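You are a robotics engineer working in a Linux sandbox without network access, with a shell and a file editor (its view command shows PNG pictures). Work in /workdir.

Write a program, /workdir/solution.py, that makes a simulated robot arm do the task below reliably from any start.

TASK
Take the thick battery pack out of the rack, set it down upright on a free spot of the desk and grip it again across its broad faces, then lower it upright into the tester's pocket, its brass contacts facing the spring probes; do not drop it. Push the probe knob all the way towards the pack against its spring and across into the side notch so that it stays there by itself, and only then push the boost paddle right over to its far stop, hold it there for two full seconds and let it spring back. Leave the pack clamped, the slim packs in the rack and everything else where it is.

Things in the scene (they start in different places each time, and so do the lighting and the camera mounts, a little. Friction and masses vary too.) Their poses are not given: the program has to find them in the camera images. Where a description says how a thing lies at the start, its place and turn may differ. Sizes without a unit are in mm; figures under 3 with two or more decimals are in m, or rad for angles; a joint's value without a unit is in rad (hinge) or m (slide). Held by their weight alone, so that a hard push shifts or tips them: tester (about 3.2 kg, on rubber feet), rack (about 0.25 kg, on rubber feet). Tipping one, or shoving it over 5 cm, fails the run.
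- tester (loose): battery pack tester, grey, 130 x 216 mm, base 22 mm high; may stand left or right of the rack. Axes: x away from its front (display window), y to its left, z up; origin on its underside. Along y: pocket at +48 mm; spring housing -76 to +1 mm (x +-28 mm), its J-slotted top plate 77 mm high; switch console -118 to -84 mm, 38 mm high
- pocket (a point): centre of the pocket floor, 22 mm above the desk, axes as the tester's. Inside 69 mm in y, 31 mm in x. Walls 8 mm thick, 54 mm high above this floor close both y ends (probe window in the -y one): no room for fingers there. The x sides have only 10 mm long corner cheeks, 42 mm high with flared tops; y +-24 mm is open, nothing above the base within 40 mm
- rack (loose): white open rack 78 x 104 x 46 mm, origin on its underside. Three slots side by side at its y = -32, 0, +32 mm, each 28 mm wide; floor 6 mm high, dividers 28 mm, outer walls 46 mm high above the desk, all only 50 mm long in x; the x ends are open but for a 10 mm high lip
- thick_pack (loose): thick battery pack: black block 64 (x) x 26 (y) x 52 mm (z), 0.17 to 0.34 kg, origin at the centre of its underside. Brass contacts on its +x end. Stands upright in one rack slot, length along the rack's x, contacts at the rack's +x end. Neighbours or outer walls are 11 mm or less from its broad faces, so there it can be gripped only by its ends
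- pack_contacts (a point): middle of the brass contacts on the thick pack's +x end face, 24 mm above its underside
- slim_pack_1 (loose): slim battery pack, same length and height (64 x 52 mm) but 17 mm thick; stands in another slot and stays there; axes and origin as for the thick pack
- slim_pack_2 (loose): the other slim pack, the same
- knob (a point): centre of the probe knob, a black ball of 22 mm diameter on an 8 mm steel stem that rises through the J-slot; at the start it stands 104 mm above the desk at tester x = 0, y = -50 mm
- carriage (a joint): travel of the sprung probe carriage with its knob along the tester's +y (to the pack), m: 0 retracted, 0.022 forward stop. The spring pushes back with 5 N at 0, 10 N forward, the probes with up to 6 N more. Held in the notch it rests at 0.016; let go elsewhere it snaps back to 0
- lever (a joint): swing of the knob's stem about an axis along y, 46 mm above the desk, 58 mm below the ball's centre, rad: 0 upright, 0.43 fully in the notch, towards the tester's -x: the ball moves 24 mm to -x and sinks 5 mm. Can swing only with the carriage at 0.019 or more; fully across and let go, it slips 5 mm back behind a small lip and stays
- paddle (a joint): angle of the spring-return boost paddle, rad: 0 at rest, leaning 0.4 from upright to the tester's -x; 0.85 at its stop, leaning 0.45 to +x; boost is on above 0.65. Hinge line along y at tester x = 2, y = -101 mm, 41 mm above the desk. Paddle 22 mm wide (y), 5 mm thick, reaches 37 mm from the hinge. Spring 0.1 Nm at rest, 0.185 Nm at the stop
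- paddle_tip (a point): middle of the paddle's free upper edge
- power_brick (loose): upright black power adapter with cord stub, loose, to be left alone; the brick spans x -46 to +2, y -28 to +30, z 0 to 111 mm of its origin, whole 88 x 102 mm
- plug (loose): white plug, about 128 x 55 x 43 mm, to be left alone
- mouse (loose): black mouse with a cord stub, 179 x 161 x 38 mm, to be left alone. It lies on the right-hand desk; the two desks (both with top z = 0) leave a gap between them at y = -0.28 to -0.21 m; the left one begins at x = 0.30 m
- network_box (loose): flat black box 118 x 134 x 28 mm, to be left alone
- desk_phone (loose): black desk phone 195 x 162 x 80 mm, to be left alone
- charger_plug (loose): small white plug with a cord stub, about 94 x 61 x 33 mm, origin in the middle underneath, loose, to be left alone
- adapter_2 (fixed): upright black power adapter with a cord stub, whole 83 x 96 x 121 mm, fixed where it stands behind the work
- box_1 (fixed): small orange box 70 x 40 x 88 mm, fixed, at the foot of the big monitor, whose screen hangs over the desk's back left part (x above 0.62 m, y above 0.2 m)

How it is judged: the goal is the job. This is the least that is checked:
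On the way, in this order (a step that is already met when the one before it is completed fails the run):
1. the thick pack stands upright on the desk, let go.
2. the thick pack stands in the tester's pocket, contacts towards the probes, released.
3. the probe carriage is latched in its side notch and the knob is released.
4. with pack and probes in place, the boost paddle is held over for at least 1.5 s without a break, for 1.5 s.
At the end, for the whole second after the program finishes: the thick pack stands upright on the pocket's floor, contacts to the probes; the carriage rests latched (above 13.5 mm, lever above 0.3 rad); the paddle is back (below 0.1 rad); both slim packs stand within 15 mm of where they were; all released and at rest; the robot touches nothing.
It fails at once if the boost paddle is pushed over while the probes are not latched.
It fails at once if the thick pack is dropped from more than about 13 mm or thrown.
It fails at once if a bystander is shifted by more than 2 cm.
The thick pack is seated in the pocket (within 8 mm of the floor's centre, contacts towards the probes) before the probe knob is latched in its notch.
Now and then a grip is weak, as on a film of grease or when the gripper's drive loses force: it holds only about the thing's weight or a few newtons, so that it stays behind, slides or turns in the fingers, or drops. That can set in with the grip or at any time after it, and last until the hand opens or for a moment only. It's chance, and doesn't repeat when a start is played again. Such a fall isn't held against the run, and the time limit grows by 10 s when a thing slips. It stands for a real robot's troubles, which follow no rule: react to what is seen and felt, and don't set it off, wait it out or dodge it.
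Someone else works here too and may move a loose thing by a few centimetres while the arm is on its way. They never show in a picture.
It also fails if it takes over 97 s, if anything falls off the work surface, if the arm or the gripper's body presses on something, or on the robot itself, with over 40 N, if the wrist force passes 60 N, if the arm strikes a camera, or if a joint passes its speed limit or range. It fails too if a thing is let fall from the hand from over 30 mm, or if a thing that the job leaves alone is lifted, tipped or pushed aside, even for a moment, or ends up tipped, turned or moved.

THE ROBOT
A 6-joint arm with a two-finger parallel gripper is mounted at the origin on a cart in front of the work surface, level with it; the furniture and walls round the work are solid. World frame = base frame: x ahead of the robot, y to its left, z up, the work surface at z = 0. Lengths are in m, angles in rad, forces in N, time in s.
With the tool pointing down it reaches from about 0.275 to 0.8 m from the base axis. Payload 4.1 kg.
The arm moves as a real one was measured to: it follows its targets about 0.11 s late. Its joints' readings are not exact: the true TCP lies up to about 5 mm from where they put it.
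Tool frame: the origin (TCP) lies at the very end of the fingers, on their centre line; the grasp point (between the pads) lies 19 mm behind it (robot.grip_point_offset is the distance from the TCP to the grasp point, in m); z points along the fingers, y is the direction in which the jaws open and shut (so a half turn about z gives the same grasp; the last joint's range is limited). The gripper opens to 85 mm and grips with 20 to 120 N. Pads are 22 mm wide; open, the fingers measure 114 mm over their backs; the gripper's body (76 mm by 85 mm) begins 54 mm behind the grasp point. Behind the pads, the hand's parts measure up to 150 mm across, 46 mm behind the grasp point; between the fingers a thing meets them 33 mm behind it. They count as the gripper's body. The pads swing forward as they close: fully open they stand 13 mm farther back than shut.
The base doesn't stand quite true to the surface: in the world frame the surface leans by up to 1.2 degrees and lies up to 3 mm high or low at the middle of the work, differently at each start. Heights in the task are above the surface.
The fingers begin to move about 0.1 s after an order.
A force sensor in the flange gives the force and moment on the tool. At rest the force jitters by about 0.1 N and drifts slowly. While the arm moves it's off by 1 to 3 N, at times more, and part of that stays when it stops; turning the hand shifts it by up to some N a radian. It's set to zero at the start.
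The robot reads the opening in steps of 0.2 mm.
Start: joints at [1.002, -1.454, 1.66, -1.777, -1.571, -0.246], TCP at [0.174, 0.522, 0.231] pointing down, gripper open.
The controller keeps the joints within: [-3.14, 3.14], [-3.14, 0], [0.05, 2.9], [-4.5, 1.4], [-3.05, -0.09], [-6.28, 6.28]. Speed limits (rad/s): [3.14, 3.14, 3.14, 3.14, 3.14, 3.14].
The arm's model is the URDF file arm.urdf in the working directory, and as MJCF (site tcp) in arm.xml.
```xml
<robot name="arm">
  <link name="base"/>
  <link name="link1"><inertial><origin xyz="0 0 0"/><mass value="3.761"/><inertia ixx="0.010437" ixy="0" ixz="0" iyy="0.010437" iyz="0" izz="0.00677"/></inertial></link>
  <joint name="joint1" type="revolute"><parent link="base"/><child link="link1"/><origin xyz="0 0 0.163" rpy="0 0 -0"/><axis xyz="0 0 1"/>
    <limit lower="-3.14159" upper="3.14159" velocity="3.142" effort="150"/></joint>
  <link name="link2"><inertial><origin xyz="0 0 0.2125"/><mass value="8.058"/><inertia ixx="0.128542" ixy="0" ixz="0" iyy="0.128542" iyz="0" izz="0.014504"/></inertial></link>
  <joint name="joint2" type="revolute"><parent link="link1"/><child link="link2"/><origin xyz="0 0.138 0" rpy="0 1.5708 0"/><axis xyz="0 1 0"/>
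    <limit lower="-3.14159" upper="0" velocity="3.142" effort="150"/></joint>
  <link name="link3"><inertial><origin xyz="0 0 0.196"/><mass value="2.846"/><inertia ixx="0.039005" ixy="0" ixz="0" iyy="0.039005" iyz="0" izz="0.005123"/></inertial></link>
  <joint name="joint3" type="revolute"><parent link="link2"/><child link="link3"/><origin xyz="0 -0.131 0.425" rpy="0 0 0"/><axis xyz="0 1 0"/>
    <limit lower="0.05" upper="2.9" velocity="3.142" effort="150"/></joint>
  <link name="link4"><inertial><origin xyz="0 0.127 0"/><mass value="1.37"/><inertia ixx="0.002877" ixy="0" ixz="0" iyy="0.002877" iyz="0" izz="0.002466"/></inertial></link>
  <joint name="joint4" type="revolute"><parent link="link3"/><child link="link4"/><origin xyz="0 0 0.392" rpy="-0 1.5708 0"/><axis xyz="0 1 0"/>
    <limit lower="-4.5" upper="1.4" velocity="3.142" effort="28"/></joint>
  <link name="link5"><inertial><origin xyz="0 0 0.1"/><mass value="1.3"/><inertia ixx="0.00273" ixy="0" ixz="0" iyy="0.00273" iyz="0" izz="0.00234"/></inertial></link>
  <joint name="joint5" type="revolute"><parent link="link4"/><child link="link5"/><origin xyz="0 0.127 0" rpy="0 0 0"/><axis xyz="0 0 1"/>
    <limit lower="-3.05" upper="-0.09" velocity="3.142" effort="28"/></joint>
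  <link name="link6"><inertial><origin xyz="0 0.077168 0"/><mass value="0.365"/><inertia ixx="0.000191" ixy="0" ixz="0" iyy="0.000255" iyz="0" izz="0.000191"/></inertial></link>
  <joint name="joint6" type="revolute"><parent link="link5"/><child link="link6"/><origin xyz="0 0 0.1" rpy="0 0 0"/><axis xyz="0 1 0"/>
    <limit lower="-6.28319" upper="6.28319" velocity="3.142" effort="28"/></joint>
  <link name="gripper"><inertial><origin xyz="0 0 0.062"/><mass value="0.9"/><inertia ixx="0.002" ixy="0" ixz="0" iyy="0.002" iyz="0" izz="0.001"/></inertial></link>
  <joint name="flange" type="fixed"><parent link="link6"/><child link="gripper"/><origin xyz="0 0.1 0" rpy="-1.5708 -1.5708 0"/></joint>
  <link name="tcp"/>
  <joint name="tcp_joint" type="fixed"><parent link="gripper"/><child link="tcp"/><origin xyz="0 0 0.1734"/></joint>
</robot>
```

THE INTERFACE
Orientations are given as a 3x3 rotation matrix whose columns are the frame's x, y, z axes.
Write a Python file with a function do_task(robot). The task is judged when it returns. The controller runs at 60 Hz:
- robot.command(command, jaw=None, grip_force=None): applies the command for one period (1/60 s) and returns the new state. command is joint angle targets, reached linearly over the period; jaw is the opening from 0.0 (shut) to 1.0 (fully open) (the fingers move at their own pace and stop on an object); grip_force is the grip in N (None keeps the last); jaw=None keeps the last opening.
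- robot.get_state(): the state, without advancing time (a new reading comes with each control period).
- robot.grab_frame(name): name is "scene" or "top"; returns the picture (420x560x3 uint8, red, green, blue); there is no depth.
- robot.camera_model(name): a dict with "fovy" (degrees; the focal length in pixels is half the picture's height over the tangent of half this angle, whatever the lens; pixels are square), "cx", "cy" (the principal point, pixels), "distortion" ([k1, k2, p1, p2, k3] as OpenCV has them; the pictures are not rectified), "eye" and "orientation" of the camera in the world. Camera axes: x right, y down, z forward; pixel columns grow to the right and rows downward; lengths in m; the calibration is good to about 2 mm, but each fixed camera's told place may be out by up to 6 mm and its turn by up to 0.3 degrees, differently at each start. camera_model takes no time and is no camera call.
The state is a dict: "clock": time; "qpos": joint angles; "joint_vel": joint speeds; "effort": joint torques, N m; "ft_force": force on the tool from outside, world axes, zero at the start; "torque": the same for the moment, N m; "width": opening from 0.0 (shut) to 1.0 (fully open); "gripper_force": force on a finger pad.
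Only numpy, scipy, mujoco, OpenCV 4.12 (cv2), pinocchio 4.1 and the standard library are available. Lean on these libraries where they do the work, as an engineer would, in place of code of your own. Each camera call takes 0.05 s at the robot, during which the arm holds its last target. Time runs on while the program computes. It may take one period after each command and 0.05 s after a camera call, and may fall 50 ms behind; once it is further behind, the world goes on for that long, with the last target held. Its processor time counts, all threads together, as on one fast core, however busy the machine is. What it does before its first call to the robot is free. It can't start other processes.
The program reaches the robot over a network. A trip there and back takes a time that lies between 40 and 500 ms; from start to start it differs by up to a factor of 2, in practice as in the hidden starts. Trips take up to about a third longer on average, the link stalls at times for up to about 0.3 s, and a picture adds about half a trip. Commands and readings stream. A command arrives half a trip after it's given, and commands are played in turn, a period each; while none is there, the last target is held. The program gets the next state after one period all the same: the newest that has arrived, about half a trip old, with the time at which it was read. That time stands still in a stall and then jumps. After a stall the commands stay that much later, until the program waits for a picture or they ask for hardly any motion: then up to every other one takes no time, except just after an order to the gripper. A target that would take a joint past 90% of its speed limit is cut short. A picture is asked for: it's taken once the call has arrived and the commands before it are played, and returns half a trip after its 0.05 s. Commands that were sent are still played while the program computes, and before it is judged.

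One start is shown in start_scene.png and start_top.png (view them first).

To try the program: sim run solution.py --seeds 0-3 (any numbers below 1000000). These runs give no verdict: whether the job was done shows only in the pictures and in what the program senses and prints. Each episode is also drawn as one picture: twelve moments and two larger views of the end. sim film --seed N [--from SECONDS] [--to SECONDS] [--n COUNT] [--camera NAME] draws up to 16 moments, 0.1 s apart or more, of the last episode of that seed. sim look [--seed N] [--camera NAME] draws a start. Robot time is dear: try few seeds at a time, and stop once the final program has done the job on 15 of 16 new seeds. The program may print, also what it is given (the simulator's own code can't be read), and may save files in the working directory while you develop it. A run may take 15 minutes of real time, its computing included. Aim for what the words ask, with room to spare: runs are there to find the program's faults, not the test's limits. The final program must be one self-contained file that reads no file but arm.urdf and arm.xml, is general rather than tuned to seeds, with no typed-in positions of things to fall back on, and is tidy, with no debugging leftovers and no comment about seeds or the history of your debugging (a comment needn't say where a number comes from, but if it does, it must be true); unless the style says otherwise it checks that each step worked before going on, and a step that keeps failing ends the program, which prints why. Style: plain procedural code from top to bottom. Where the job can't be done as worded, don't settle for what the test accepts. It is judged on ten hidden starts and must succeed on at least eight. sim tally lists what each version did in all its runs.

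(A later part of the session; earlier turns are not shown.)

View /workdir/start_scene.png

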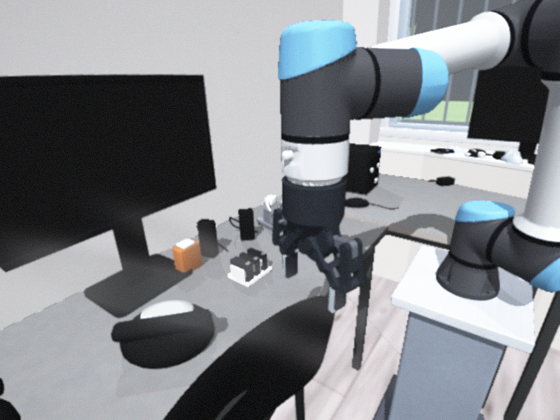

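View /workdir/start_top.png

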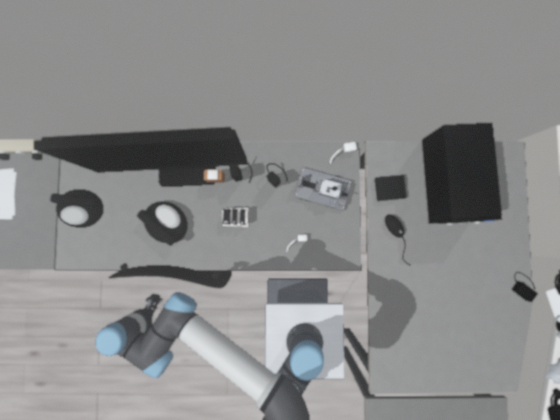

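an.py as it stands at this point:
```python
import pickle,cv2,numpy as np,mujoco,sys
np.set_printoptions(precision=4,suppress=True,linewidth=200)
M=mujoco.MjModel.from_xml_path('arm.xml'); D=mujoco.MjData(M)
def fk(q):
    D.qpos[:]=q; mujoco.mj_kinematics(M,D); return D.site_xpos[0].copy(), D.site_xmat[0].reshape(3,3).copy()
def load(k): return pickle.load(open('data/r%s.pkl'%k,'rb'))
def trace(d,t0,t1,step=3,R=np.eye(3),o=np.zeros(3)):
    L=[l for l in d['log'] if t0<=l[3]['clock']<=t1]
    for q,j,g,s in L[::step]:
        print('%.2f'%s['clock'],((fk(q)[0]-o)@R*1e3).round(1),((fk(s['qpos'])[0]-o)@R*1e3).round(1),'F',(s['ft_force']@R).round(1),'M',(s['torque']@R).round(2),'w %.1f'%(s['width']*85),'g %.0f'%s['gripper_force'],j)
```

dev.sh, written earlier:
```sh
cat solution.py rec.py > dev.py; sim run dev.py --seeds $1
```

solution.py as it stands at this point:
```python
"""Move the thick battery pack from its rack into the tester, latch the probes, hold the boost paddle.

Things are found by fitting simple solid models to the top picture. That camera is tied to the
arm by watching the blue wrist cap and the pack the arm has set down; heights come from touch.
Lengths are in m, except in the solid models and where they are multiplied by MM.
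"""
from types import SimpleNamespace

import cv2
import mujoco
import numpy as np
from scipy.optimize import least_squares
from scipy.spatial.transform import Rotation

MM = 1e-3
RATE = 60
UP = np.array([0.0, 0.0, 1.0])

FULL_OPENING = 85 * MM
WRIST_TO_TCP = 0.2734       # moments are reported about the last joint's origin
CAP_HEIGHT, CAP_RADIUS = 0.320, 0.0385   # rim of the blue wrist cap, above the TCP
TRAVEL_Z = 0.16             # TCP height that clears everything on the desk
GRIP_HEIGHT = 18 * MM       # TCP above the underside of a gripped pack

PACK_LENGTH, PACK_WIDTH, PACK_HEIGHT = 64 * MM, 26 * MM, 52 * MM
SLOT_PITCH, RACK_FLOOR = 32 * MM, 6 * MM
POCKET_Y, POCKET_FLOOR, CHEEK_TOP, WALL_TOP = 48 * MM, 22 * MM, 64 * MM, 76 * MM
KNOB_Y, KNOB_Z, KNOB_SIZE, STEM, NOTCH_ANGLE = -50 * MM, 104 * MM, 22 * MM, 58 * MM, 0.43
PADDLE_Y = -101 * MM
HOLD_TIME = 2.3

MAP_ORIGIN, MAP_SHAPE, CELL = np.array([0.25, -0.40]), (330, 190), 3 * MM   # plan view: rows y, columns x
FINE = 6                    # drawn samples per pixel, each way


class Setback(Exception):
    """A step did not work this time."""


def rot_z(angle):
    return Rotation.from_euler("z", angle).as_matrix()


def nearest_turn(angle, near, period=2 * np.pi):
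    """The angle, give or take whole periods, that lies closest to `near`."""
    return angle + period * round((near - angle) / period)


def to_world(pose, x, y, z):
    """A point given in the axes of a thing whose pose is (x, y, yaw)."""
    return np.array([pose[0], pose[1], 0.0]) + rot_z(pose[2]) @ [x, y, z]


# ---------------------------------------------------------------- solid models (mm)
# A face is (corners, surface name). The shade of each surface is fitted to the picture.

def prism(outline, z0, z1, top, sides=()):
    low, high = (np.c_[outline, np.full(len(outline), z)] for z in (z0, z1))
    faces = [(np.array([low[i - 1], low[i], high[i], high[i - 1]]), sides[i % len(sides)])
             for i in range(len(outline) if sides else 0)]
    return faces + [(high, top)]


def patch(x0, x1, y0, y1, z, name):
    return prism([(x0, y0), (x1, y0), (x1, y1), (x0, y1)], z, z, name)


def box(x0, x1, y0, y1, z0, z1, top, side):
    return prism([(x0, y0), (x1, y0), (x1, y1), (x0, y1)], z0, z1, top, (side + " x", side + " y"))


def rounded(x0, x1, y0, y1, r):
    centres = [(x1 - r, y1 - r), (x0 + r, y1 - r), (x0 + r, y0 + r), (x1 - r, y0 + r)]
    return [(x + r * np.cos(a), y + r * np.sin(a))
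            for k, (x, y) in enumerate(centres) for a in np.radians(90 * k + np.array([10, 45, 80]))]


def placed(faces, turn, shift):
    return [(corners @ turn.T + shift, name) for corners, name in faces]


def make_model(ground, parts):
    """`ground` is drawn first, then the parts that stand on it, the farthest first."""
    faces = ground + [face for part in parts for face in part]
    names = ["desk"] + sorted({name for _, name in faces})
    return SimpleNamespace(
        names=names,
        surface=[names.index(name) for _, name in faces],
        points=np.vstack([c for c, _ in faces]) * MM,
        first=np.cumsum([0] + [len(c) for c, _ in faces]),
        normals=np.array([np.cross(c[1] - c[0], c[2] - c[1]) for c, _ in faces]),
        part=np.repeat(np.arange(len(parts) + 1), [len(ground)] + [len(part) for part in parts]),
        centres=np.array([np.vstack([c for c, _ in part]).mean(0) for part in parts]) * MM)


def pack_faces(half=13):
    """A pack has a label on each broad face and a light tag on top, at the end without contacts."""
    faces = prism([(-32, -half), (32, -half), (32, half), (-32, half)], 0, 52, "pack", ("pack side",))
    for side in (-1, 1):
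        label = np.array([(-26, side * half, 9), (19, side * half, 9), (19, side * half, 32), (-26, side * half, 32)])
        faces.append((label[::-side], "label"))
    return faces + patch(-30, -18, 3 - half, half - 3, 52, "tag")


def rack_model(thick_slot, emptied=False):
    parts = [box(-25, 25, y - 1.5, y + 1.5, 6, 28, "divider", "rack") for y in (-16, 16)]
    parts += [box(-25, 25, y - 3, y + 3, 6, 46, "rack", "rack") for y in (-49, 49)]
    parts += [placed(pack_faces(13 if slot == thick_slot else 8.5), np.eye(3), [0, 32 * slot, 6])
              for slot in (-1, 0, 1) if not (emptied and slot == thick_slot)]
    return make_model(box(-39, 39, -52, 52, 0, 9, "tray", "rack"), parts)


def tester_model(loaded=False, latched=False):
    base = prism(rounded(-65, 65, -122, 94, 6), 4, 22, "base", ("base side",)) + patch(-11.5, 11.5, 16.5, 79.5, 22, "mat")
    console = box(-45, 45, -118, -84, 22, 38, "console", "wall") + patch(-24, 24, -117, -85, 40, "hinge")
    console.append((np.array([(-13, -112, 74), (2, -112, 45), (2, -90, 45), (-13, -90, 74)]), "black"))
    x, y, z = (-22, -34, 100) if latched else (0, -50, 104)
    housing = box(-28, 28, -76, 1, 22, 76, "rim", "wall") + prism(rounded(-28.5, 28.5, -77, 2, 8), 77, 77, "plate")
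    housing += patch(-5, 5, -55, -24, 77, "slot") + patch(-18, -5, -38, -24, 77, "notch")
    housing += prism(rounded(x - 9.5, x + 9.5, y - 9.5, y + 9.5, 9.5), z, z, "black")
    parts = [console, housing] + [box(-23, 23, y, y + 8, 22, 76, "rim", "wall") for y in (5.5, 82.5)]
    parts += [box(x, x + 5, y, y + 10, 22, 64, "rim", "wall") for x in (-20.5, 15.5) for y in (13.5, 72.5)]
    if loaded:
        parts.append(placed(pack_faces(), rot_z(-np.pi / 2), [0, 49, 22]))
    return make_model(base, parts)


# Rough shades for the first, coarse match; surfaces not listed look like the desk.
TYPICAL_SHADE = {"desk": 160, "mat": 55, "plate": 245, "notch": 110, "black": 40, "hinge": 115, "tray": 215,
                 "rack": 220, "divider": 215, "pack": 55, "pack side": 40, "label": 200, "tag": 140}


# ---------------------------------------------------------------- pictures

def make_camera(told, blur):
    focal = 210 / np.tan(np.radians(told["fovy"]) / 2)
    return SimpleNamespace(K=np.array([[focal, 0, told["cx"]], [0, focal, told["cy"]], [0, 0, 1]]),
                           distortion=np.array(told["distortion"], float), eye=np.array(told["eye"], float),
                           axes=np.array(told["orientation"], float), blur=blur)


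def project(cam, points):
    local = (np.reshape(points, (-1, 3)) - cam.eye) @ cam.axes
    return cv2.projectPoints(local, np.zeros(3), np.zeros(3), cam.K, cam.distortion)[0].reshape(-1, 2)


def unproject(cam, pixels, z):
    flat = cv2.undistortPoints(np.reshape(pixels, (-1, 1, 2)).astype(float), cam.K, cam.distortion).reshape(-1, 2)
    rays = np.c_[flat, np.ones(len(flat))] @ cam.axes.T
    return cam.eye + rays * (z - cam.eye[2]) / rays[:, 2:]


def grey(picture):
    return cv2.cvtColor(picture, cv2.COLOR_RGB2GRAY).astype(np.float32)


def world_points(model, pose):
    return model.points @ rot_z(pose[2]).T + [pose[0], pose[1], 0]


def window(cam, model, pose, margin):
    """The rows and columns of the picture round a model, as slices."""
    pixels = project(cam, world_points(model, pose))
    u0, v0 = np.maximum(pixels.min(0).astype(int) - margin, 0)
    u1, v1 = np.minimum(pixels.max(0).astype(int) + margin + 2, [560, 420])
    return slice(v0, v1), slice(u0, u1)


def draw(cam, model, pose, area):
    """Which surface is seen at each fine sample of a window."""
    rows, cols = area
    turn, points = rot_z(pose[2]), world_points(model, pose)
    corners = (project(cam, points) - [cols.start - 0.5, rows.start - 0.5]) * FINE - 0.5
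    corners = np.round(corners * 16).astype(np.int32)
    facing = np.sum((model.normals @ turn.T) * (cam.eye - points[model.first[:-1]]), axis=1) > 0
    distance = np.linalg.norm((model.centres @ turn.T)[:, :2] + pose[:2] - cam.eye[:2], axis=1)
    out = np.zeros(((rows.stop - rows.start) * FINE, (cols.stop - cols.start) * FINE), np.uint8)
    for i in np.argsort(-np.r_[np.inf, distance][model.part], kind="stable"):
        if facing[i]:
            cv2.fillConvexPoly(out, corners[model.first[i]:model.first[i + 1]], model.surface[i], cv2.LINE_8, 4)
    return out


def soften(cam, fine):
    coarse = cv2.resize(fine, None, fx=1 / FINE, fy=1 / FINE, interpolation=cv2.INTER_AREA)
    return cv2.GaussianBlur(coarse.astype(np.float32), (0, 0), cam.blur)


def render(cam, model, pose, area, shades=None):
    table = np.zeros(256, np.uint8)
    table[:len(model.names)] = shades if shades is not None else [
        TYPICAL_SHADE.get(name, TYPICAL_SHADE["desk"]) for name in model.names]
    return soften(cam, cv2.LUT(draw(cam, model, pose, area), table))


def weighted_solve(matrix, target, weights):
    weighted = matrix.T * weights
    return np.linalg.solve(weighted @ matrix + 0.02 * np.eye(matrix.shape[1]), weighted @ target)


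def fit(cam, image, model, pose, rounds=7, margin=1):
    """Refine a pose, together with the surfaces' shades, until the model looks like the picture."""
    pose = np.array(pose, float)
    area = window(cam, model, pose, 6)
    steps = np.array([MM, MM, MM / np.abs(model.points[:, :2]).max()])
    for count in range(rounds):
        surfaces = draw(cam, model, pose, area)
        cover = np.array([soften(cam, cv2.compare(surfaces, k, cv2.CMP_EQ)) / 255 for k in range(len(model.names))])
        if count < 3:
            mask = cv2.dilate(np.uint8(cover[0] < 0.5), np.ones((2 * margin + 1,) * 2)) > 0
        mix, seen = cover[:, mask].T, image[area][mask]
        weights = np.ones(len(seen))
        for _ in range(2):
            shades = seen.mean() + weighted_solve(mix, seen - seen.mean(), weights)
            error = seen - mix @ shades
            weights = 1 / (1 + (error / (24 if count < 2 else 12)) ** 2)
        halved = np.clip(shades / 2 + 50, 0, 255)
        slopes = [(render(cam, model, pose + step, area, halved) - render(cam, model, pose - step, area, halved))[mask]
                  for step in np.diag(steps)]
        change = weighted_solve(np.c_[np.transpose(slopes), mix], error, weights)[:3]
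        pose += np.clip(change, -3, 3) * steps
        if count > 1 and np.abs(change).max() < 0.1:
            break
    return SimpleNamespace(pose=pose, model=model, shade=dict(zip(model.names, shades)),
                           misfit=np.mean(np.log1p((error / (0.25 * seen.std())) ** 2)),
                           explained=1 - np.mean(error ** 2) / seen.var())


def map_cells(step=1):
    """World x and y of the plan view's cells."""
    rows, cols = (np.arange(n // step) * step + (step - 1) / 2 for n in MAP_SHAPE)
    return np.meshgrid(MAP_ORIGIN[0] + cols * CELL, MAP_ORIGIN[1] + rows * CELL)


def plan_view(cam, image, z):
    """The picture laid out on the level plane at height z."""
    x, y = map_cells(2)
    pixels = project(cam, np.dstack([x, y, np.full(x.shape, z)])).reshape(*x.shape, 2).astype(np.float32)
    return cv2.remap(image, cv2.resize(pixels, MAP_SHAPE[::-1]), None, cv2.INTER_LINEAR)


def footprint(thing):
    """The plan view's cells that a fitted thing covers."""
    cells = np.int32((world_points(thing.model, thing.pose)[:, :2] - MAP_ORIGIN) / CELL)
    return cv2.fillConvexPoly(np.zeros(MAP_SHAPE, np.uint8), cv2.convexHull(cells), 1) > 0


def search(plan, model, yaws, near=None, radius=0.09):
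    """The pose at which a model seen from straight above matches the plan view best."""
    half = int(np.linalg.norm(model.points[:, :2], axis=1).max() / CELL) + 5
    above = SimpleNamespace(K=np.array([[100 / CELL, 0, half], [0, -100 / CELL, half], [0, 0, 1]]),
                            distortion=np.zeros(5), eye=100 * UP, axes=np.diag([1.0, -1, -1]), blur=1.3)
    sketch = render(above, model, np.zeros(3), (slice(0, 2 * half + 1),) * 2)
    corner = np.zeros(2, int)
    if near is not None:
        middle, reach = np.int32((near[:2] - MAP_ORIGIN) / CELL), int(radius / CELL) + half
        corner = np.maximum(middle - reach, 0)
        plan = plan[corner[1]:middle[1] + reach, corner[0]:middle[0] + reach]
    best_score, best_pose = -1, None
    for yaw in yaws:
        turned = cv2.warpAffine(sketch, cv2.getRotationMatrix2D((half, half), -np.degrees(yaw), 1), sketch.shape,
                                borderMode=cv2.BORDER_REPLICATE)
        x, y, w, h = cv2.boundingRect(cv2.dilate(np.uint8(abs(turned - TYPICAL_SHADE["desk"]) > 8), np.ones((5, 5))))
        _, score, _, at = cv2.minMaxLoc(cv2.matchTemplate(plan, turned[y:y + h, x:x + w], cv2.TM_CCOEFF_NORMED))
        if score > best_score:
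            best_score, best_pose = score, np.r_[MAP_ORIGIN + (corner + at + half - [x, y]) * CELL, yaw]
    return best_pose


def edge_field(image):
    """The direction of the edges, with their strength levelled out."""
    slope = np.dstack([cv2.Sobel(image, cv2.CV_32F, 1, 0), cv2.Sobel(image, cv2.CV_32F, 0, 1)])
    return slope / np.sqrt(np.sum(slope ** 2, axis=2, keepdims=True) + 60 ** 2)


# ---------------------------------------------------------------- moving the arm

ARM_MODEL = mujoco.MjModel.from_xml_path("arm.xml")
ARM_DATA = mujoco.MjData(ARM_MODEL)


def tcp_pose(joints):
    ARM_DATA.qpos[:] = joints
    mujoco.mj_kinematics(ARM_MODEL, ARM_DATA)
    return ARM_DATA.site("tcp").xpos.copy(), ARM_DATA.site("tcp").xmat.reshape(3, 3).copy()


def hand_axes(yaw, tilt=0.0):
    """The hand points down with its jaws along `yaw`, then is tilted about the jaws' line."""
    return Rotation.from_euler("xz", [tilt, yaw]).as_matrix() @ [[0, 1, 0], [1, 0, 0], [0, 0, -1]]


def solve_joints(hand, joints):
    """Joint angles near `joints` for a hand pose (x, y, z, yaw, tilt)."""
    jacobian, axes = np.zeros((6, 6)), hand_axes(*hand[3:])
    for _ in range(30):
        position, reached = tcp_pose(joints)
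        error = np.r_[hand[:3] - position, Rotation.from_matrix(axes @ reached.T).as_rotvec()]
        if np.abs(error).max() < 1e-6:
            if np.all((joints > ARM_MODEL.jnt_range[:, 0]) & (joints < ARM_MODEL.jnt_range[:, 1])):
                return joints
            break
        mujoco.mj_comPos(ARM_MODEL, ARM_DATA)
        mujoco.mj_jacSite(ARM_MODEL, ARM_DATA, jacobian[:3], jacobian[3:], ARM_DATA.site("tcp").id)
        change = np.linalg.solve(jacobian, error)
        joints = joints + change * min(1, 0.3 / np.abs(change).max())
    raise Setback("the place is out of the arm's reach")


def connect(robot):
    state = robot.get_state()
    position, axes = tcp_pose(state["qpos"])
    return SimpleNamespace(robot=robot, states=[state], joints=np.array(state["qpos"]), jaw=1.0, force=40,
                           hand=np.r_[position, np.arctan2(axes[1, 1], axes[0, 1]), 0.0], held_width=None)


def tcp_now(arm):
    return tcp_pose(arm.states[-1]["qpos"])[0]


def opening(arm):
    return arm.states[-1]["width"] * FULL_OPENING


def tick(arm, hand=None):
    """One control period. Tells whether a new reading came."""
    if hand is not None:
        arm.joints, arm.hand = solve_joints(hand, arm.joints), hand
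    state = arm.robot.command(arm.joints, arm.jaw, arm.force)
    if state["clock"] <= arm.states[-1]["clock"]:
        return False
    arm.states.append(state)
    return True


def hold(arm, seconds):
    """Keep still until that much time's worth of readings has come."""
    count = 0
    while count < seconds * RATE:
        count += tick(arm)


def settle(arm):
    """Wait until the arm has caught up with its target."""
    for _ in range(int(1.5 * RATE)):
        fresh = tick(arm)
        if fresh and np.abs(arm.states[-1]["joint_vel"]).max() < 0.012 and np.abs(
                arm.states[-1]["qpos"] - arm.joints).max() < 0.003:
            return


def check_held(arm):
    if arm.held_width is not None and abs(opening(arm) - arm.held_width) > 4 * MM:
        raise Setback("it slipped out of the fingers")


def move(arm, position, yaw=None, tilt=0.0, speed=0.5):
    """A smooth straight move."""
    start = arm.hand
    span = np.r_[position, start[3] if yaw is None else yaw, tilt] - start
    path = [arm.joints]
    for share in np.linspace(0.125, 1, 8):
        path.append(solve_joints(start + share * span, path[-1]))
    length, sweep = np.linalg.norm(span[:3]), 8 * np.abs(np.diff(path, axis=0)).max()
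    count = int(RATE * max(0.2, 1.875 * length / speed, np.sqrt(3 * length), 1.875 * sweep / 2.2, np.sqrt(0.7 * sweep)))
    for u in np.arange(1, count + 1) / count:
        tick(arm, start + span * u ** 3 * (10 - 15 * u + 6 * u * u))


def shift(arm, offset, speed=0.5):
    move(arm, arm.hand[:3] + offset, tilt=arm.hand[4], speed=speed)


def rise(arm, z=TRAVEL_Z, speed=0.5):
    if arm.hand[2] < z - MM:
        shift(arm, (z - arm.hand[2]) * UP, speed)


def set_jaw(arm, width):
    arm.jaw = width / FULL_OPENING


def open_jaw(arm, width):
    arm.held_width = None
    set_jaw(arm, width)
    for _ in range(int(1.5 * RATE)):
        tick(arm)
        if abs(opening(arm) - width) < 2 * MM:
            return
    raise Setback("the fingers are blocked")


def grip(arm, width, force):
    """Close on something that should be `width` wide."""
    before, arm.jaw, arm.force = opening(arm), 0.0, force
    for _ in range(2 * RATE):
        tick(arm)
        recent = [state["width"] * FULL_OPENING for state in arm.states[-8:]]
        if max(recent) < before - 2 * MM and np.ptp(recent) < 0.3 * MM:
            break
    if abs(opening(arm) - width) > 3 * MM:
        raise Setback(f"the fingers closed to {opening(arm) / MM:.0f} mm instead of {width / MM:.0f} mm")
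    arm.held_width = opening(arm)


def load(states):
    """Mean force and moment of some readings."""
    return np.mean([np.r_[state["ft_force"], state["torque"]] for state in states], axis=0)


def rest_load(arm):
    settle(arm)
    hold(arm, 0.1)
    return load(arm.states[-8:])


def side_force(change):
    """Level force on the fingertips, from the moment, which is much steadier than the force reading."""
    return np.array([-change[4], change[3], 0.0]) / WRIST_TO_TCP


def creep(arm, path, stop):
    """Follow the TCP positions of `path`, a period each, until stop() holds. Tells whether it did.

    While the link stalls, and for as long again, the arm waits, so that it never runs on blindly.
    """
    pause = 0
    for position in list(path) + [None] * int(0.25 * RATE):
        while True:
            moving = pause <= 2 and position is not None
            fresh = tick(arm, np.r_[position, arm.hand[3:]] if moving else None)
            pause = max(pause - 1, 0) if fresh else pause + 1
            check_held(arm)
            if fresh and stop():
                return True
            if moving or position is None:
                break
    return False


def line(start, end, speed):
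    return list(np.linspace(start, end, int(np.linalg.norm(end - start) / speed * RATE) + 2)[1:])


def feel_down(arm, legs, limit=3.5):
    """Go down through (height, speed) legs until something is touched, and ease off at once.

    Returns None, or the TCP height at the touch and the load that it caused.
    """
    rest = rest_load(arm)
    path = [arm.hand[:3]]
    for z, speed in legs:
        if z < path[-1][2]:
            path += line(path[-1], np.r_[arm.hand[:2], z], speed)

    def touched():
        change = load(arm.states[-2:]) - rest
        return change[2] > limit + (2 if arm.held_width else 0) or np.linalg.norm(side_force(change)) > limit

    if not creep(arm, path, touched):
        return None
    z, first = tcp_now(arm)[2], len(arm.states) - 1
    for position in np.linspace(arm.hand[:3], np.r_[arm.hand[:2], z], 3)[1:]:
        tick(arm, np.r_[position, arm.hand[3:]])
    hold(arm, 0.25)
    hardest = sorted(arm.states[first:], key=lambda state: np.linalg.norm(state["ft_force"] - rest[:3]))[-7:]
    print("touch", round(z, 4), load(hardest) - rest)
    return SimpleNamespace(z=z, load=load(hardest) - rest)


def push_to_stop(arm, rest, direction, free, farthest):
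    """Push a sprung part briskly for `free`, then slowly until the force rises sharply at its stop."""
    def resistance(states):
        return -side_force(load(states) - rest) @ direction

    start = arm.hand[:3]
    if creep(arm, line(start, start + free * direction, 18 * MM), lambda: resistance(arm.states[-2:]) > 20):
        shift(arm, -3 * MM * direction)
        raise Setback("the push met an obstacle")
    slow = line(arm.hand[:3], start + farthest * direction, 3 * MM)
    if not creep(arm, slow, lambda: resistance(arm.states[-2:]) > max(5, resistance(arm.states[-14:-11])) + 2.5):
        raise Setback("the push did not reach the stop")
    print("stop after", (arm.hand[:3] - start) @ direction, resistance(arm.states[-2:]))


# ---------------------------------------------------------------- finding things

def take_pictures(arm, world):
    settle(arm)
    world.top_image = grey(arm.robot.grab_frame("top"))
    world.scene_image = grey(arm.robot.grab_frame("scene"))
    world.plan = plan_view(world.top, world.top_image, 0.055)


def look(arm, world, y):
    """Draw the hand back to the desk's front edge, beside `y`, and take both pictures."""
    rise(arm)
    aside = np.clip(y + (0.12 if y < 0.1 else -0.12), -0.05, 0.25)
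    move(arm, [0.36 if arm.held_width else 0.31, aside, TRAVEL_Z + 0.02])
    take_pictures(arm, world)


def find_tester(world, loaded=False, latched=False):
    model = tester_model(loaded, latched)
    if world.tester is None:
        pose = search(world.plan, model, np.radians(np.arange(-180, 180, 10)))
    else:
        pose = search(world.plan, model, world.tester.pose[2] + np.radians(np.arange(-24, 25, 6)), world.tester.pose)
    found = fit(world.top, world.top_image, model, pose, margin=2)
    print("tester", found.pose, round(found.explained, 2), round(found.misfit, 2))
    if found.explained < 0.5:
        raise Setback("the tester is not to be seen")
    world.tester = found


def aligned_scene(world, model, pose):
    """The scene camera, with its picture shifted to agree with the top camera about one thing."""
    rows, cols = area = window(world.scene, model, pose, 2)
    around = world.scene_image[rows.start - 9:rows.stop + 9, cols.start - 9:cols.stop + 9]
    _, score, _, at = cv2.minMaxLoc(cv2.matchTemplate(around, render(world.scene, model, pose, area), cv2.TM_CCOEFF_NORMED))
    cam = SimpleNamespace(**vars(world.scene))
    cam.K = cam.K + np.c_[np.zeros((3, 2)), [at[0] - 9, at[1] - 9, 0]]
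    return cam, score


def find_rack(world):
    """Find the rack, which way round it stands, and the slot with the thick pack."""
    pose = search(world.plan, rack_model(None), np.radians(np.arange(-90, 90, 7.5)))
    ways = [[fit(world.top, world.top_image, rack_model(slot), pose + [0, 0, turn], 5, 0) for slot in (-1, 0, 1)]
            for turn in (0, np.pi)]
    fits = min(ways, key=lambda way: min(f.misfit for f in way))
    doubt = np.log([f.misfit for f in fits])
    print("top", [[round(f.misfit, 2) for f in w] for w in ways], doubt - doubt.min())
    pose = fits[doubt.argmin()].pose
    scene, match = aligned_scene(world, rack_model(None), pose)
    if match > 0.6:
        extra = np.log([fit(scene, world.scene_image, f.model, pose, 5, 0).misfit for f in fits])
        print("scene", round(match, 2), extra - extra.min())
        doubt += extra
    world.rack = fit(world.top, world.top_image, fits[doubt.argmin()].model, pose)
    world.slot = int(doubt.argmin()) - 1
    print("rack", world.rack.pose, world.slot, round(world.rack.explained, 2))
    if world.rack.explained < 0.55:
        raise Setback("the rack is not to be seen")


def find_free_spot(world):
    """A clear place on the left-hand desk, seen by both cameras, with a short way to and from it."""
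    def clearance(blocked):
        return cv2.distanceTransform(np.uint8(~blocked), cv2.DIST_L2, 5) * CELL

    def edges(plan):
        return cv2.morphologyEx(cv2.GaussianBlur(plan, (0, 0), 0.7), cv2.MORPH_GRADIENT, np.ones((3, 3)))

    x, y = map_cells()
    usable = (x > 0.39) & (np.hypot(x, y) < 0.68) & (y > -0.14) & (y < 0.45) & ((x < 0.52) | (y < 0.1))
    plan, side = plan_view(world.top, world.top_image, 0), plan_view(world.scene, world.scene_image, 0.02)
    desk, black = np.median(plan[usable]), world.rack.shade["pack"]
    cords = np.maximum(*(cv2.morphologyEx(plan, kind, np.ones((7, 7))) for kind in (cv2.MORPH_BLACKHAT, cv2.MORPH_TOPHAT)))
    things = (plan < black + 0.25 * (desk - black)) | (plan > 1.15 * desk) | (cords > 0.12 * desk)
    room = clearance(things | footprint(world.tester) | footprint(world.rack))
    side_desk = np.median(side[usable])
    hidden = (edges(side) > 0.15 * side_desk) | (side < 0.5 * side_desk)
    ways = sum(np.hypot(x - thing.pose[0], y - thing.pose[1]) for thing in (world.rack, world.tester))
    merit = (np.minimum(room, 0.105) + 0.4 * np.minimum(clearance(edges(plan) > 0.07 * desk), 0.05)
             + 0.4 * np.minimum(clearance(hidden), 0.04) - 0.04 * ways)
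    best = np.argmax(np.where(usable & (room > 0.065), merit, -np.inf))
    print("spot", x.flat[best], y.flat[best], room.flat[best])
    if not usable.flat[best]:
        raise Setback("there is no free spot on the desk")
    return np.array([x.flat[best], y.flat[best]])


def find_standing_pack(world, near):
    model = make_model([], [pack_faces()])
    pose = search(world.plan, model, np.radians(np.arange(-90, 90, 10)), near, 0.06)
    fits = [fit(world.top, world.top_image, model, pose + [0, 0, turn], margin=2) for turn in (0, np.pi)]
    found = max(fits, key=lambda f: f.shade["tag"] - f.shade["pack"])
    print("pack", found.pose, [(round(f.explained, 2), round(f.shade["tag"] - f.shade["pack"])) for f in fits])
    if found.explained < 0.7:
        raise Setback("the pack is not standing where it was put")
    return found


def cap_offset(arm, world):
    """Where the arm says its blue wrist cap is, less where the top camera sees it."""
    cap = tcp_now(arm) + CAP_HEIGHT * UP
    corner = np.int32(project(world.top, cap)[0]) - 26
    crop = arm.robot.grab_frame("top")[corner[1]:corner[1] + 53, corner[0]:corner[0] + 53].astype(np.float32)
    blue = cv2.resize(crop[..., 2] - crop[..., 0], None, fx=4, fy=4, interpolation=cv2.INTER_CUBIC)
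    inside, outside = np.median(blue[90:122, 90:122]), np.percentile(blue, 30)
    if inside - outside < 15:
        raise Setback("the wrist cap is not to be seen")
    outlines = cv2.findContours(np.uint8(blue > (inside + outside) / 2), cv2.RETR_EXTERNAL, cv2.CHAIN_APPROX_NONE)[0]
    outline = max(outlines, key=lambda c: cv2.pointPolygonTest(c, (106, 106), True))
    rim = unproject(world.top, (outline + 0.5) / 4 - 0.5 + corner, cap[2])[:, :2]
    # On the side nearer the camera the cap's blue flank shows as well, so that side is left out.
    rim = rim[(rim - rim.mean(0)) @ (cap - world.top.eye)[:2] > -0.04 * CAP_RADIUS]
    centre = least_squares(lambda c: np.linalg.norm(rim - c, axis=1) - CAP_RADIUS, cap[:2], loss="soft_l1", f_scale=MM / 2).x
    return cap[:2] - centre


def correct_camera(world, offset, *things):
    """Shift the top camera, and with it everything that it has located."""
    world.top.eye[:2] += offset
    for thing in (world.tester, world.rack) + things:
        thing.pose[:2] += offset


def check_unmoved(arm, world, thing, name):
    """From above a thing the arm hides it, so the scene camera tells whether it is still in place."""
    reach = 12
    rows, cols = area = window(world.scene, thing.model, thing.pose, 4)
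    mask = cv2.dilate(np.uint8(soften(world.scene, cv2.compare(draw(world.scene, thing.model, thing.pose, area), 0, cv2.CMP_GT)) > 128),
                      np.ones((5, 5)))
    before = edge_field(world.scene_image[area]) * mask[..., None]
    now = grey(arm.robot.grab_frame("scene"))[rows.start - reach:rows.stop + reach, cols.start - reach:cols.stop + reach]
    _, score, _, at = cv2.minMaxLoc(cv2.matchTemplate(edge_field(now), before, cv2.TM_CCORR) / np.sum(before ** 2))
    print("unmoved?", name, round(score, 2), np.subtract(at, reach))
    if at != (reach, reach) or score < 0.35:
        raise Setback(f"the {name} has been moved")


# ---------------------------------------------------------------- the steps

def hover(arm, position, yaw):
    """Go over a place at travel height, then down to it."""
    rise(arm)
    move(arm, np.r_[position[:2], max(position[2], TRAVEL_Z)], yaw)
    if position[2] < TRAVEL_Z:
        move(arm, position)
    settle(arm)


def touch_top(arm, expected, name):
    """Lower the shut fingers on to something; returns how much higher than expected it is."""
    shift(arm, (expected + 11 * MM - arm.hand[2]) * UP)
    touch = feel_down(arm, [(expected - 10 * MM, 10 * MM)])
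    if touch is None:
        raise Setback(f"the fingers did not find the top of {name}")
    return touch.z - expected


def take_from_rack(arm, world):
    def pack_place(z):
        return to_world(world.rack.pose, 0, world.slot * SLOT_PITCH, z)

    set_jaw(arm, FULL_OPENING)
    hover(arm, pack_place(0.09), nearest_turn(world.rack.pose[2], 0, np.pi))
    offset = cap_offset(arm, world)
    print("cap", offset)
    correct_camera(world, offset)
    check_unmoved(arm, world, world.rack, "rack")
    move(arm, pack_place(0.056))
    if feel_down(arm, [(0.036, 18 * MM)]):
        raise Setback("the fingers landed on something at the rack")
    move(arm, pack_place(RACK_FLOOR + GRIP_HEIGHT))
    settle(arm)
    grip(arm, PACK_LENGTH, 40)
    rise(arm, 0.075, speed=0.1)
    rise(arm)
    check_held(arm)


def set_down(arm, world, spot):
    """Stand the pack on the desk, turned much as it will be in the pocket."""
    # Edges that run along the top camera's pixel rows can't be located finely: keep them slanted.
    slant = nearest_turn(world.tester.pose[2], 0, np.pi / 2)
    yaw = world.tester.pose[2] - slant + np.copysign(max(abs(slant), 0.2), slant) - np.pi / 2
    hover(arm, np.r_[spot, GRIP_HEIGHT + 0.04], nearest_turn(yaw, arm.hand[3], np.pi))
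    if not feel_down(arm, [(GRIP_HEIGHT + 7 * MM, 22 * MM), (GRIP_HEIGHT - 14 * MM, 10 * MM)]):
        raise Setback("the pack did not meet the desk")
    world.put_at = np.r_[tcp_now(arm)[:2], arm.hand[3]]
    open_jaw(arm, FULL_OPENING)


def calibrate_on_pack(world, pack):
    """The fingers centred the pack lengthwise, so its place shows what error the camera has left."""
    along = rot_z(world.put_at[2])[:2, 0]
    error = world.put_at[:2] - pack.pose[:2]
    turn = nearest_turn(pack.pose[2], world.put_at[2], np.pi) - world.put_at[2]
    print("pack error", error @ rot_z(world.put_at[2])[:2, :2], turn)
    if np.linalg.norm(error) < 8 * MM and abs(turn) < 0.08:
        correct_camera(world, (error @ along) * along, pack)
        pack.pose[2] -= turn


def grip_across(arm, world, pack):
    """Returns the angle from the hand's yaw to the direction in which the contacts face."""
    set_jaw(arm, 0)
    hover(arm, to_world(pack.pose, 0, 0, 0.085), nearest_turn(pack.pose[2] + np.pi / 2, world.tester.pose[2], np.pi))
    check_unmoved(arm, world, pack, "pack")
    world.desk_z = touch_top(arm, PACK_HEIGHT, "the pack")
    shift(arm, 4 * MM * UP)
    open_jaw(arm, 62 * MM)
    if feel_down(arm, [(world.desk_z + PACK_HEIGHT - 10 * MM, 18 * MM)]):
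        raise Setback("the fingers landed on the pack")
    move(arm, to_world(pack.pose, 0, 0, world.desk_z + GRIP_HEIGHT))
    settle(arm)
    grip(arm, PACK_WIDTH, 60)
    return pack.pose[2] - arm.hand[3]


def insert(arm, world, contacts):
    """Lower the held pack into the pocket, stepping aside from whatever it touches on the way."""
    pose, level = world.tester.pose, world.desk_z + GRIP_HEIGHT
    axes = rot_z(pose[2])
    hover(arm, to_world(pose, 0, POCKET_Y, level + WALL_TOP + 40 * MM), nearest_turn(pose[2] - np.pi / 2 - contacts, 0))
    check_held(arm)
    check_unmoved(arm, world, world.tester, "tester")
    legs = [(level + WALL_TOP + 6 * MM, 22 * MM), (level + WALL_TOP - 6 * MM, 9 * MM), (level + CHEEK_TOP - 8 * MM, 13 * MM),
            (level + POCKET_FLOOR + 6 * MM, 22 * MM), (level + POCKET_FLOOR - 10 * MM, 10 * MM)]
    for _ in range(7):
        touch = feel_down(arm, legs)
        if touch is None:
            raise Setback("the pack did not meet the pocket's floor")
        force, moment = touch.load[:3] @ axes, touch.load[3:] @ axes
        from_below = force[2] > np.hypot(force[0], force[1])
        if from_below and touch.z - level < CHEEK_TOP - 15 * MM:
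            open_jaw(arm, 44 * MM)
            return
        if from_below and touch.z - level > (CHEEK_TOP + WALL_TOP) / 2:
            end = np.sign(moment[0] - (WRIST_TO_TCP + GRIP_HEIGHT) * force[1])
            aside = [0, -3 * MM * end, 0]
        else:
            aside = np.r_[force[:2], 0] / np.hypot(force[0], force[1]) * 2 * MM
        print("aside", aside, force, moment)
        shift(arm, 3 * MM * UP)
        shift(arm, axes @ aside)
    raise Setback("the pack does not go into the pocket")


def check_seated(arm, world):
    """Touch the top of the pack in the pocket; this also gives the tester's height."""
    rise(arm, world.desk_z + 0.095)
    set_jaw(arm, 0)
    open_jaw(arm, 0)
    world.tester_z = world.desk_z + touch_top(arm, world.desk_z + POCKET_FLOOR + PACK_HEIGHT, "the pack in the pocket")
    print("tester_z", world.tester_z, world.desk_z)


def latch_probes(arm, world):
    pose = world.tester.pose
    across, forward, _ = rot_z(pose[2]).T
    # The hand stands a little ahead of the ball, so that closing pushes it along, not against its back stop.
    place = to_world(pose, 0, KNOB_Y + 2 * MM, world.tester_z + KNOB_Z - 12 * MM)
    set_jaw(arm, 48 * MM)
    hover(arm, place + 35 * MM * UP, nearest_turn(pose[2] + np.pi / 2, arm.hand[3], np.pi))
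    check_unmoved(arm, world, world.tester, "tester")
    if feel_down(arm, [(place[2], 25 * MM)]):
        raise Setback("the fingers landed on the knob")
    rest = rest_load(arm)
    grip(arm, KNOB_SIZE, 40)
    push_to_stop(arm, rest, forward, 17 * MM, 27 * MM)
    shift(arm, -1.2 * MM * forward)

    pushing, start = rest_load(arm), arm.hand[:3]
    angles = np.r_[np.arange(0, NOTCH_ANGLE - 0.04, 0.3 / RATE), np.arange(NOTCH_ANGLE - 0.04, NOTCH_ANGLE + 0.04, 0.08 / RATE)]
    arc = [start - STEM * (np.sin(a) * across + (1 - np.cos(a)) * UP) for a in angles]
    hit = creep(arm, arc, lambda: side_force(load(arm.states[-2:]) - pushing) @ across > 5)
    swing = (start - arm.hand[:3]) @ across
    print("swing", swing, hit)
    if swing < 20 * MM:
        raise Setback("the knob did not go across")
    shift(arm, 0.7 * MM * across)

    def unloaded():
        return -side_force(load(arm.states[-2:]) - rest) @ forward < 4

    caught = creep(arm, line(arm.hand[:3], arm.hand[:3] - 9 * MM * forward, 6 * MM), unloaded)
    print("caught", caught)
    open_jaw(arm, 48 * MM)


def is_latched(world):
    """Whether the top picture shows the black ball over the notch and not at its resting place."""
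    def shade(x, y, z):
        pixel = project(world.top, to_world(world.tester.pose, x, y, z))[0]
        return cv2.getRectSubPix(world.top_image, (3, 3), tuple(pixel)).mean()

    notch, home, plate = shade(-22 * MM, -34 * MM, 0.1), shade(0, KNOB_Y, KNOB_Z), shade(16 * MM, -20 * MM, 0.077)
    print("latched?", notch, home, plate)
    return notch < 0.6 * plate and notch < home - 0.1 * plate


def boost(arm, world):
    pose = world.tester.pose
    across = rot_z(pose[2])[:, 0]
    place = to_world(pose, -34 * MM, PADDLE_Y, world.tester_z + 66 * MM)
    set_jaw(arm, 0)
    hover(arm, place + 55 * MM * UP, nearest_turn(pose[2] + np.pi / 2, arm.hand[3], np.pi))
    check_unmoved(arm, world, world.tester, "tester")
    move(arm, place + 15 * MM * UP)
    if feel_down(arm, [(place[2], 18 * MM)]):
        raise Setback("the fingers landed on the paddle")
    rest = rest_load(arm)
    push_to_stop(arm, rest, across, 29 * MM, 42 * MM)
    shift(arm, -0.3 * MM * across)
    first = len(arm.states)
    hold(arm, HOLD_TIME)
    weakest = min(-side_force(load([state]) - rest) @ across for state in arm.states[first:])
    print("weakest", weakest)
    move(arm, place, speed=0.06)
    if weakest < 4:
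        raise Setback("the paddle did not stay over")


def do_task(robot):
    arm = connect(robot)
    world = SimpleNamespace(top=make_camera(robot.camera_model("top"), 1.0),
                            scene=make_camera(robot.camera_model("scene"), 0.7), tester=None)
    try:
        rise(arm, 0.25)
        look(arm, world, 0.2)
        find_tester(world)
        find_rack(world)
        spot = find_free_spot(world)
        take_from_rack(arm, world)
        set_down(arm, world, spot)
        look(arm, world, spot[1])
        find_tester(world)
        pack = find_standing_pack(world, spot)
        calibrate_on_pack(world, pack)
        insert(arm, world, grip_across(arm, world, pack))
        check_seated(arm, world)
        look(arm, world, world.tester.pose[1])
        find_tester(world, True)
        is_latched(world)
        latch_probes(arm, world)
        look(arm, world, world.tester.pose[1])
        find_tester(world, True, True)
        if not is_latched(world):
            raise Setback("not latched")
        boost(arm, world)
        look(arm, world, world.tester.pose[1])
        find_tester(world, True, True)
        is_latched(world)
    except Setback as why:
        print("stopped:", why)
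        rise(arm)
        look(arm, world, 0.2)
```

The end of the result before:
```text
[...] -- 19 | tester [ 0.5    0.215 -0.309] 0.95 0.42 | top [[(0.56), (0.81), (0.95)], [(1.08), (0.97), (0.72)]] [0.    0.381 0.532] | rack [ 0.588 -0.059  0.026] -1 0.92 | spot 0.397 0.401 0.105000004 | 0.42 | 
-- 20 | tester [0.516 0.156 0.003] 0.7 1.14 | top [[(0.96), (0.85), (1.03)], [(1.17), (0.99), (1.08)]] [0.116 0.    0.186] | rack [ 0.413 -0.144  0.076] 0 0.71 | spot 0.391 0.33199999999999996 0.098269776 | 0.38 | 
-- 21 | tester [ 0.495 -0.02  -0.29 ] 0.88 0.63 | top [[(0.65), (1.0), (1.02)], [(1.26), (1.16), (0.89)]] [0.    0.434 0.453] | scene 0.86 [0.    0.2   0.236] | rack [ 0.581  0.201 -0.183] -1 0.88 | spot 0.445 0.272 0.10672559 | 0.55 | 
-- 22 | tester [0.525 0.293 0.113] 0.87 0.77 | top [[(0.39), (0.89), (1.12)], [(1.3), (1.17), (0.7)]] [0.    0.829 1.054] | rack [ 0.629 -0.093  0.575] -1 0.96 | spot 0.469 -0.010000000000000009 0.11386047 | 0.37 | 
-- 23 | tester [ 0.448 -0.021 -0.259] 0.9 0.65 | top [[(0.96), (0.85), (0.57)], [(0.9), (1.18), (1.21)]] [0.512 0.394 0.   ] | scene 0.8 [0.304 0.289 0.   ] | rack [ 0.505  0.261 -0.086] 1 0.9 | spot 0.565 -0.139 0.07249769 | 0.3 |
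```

```bash
cd /workdir; cat > t4.py <<'E'
import solution as S, pickle, numpy as np
from types import SimpleNamespace as NS
from an import load
np.set_printoptions(precision=1,suppress=True,linewidth=200)
d=load(67647); w=NS(top=S.make_camera(d['cams']['top'],1.))
for R in(.036,.0365,.037):
  for H in(.316,.320,.324):
    S.CAP_RADIUS=R;S.CAP_HEIGHT=H
    print(R,H,*[S.cap_offset(NS(states=[s],robot=NS(grab_frame=lambda n:im)),w)*1e3 for n,im,s,i in d['shots'][1:15] if n=='top'])
E
python t4.py; python -c "
from an import *
d=load(67647); c=np.array([l[3]['clock'] for l in d['log']]); print(np.unique(np.round(np.diff(c)*60,1),return_counts=True))
v=np.array([l[3]['joint_vel'] for l in d['log']]); print(v[-3:], v[600:610].std(0))"
```

```text
0.036 0.316 [ 5.7 -6.3] [ 4.3 -8. ] [  6.4 -10.8] [  3.9 -10.8] [ 4.9 -7.7] [ 5.3 -7.9] [ 5.1 -7.7]
0.036 0.32 [ 4.6 -6.3] [ 4.2 -8. ] [ 6.5 -9.5] [ 3.9 -9.1] [ 4.6 -8.2] [ 5.  -8.4] [ 4.9 -8.2]
0.036 0.324 [ 3.5 -6.2] [ 4.2 -8. ] [ 6.6 -8.2] [ 3.9 -7.4] [ 4.3 -8.7] [ 4.8 -8.8] [ 4.6 -8.7]
0.0365 0.316 [ 5.1 -6.2] [ 4.2 -8.1] [  6.3 -10.2] [  4.  -10.2] [ 4.5 -8.2] [ 4.9 -8.4] [ 4.7 -8.2]
0.0365 0.32 [ 4.  -6.2] [ 4.2 -8. ] [ 6.4 -8.9] [ 4.  -8.4] [ 4.2 -8.7] [ 4.7 -8.9] [ 4.5 -8.7]
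0.0365 0.324 [ 2.9 -6.2] [ 4.2 -8. ] [ 6.5 -7.6] [ 4.  -6.7] [ 3.9 -9.2] [ 4.4 -9.3] [ 4.1 -9.1]
0.037 0.316 [ 4.5 -6.2] [ 4.2 -8. ] [ 6.2 -9.5] [ 4.1 -9.5] [ 4.1 -8.7] [ 4.6 -8.9] [ 4.3 -8.7]
0.037 0.32 [ 3.4 -6.2] [ 4.2 -8. ] [ 6.3 -8.2] [ 4.1 -7.8] [ 3.8 -9.2] [ 4.3 -9.3] [ 4.  -9.1]
0.037 0.324 [ 2.3 -6.2] [ 4.1 -7.9] [ 6.4 -6.9] [ 4.1 -6. ] [ 3.5 -9.7] [ 4.  -9.8] [ 3.7 -9.6]
(array([ 1. , 20. , 20.5, 21. , 25.5]), array([2710,    1,   10,    1,    1]))
[[-0.1687  0.1077 -0.029  -0.0789 -0.0006 -0.1676]
 [-0.148   0.0953 -0.0255 -0.0708  0.0004 -0.1479]
 [-0.1272  0.0835 -0.022  -0.0618  0.0005 -0.1283]] [0.0031 0.0643 0.0939 0.0287 0.0008 0.0029]
```

```bash
cd /workdir; sed -i 's/0.320, 0.0385/0.320, 0.0363/' solution.py; sh dev.sh 0-1 | sed 's/np.float64//g'
```

```text
seed 0: ran (43.05 s, 0.45 s of it while the program computed)
  peaks (forces smoothed over 0.04 s; joint_speed as a share of its limit): {'wrist_N': 20.04, 'joint_speed': 0.69}
  printed:
      2.6 tester [ 0.5328 -0.0155 -0.3387] 0.93 0.49
      2.8 top [[(0.96), (0.73), (0.59)], [(0.86), (0.99), (1.22)]] [0.4962 0.2236 0.    ]
      2.9 scene 0.94 [0.2455 0.2085 0.    ]
      2.9 rack [ 0.4179  0.2567 -0.0449] 1 0.92
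      2.9 spot 0.517 0.395 0.10312559
      4.7 cap [-0.0023 -0.0037]
      4.9 unmoved? rack 0.85 [0 0]
     13.8 touch 0.0203 [-2.7709 -1.8653 13.6054 -0.2928  0.579   0.0354]
     16.3 tester [ 0.5306 -0.0192 -0.3395] 0.93 0.49
     16.3 pack [0.5166 0.3949 1.2472] [((0.93), 80), ((0.8), -17)]
     16.3 pack error [ 0.0003 -0.0005] 0.01515972909949359
     18.7 unmoved? pack 0.95 [0 0]
     20.1 touch 0.0608 [-3.0953 -2.5542 13.1098 -0.5973  0.8664  0.0041]
     27.9 unmoved? tester 0.6 [0 0]
     35.0 touch 0.0451 [-4.0698 -0.4764 18.4822  0.3349  1.2181  0.1106]
     38.8 touch 0.0783 [-4.8767  0.3679 17.8323  0.1317  1.4241  0.0012]
     38.8 tester_z 0.004286371947251441 0.008846483402479746
     40.8 tester [ 0.532  -0.0196 -0.3585] 0.91 0.62
     40.8 latched? 230.36897 96.482834 247.95868
     40.8 stopped: the place is out of the arm's reach
    data/r43397.pkl
seed 1: ran (52.83 s, 0.34 s of it while the program computed)
  peaks (forces smoothed over 0.04 s; joint_speed as a share of its limit): {'wrist_N': 43.54, 'joint_speed': 0.68}
  printed:
      2.5 tester [0.5259 0.357  0.3147] 0.95 0.39
      2.6 top [[(1.06), (0.61), (1.06)], [(1.32), (0.87), (1.3)]] [0.5557 0.     0.5532]
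      2.7 scene 0.94 [0.1659 0.     0.1591]
      2.7 rack [ 0.4567  0.0285 -0.1827] 0 0.91
      2.7 spot 0.61 0.043999999999999984 0.104934886
      4.3 cap [ 0.0049 -0.0084]
      4.5 unmoved? rack 0.86 [0 0]
     13.8 touch 0.0167 [-2.8731  1.3503 14.1793 -0.0637  0.8204 -0.0689]
     16.5 tester [0.5308 0.3486 0.3145] 0.95 0.39
     16.5 pack [ 0.6076  0.0474 -1.2164] [((0.93), 73), ((0.84), -20)]
     16.5 pack error [0.0041 0.0014] 0.03969361986445463
     19.1 unmoved? pack 0.91 [0 0]
     21.2 touch 0.0536 [-5.1931  1.4683 17.2507  0.4311  1.5618 -0.0084]
     27.0 unmoved? tester 0.81 [0 0]
     29.7 touch 0.097 [-3.4459 -0.3568 11.2535 -0.5401  0.9066 -0.109 ]
     29.7 aside [0, (0.003), 0] [-3.3873  0.7267 11.2535] [-0.2331  1.0292 -0.109 ]
     34.8 touch 0.0435 [-3.256  -2.2858 15.1581 -0.5542  1.1237  0.0204]
     37.9 touch 0.0773 [-3.6082 -2.3768 13.6441 -0.6591  1.0749 -0.002 ]
     37.9 tester_z 0.003345401179598459 0.001615154097512908
     40.0 tester [0.5316 0.3447 0.3193] 0.95 0.36
     40.0 latched? 203.78722 77.68743 226.53976
     42.1 unmoved? tester 0.79 [0 0]
     49.3 stopped: the push did not reach the stop
    data/r67647.pkl
seed 0 drawn, picture: /workdir/pics/film_30_0.png
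seed 1 drawn, picture: /workdir/pics/film_30_1.png
2 run
```

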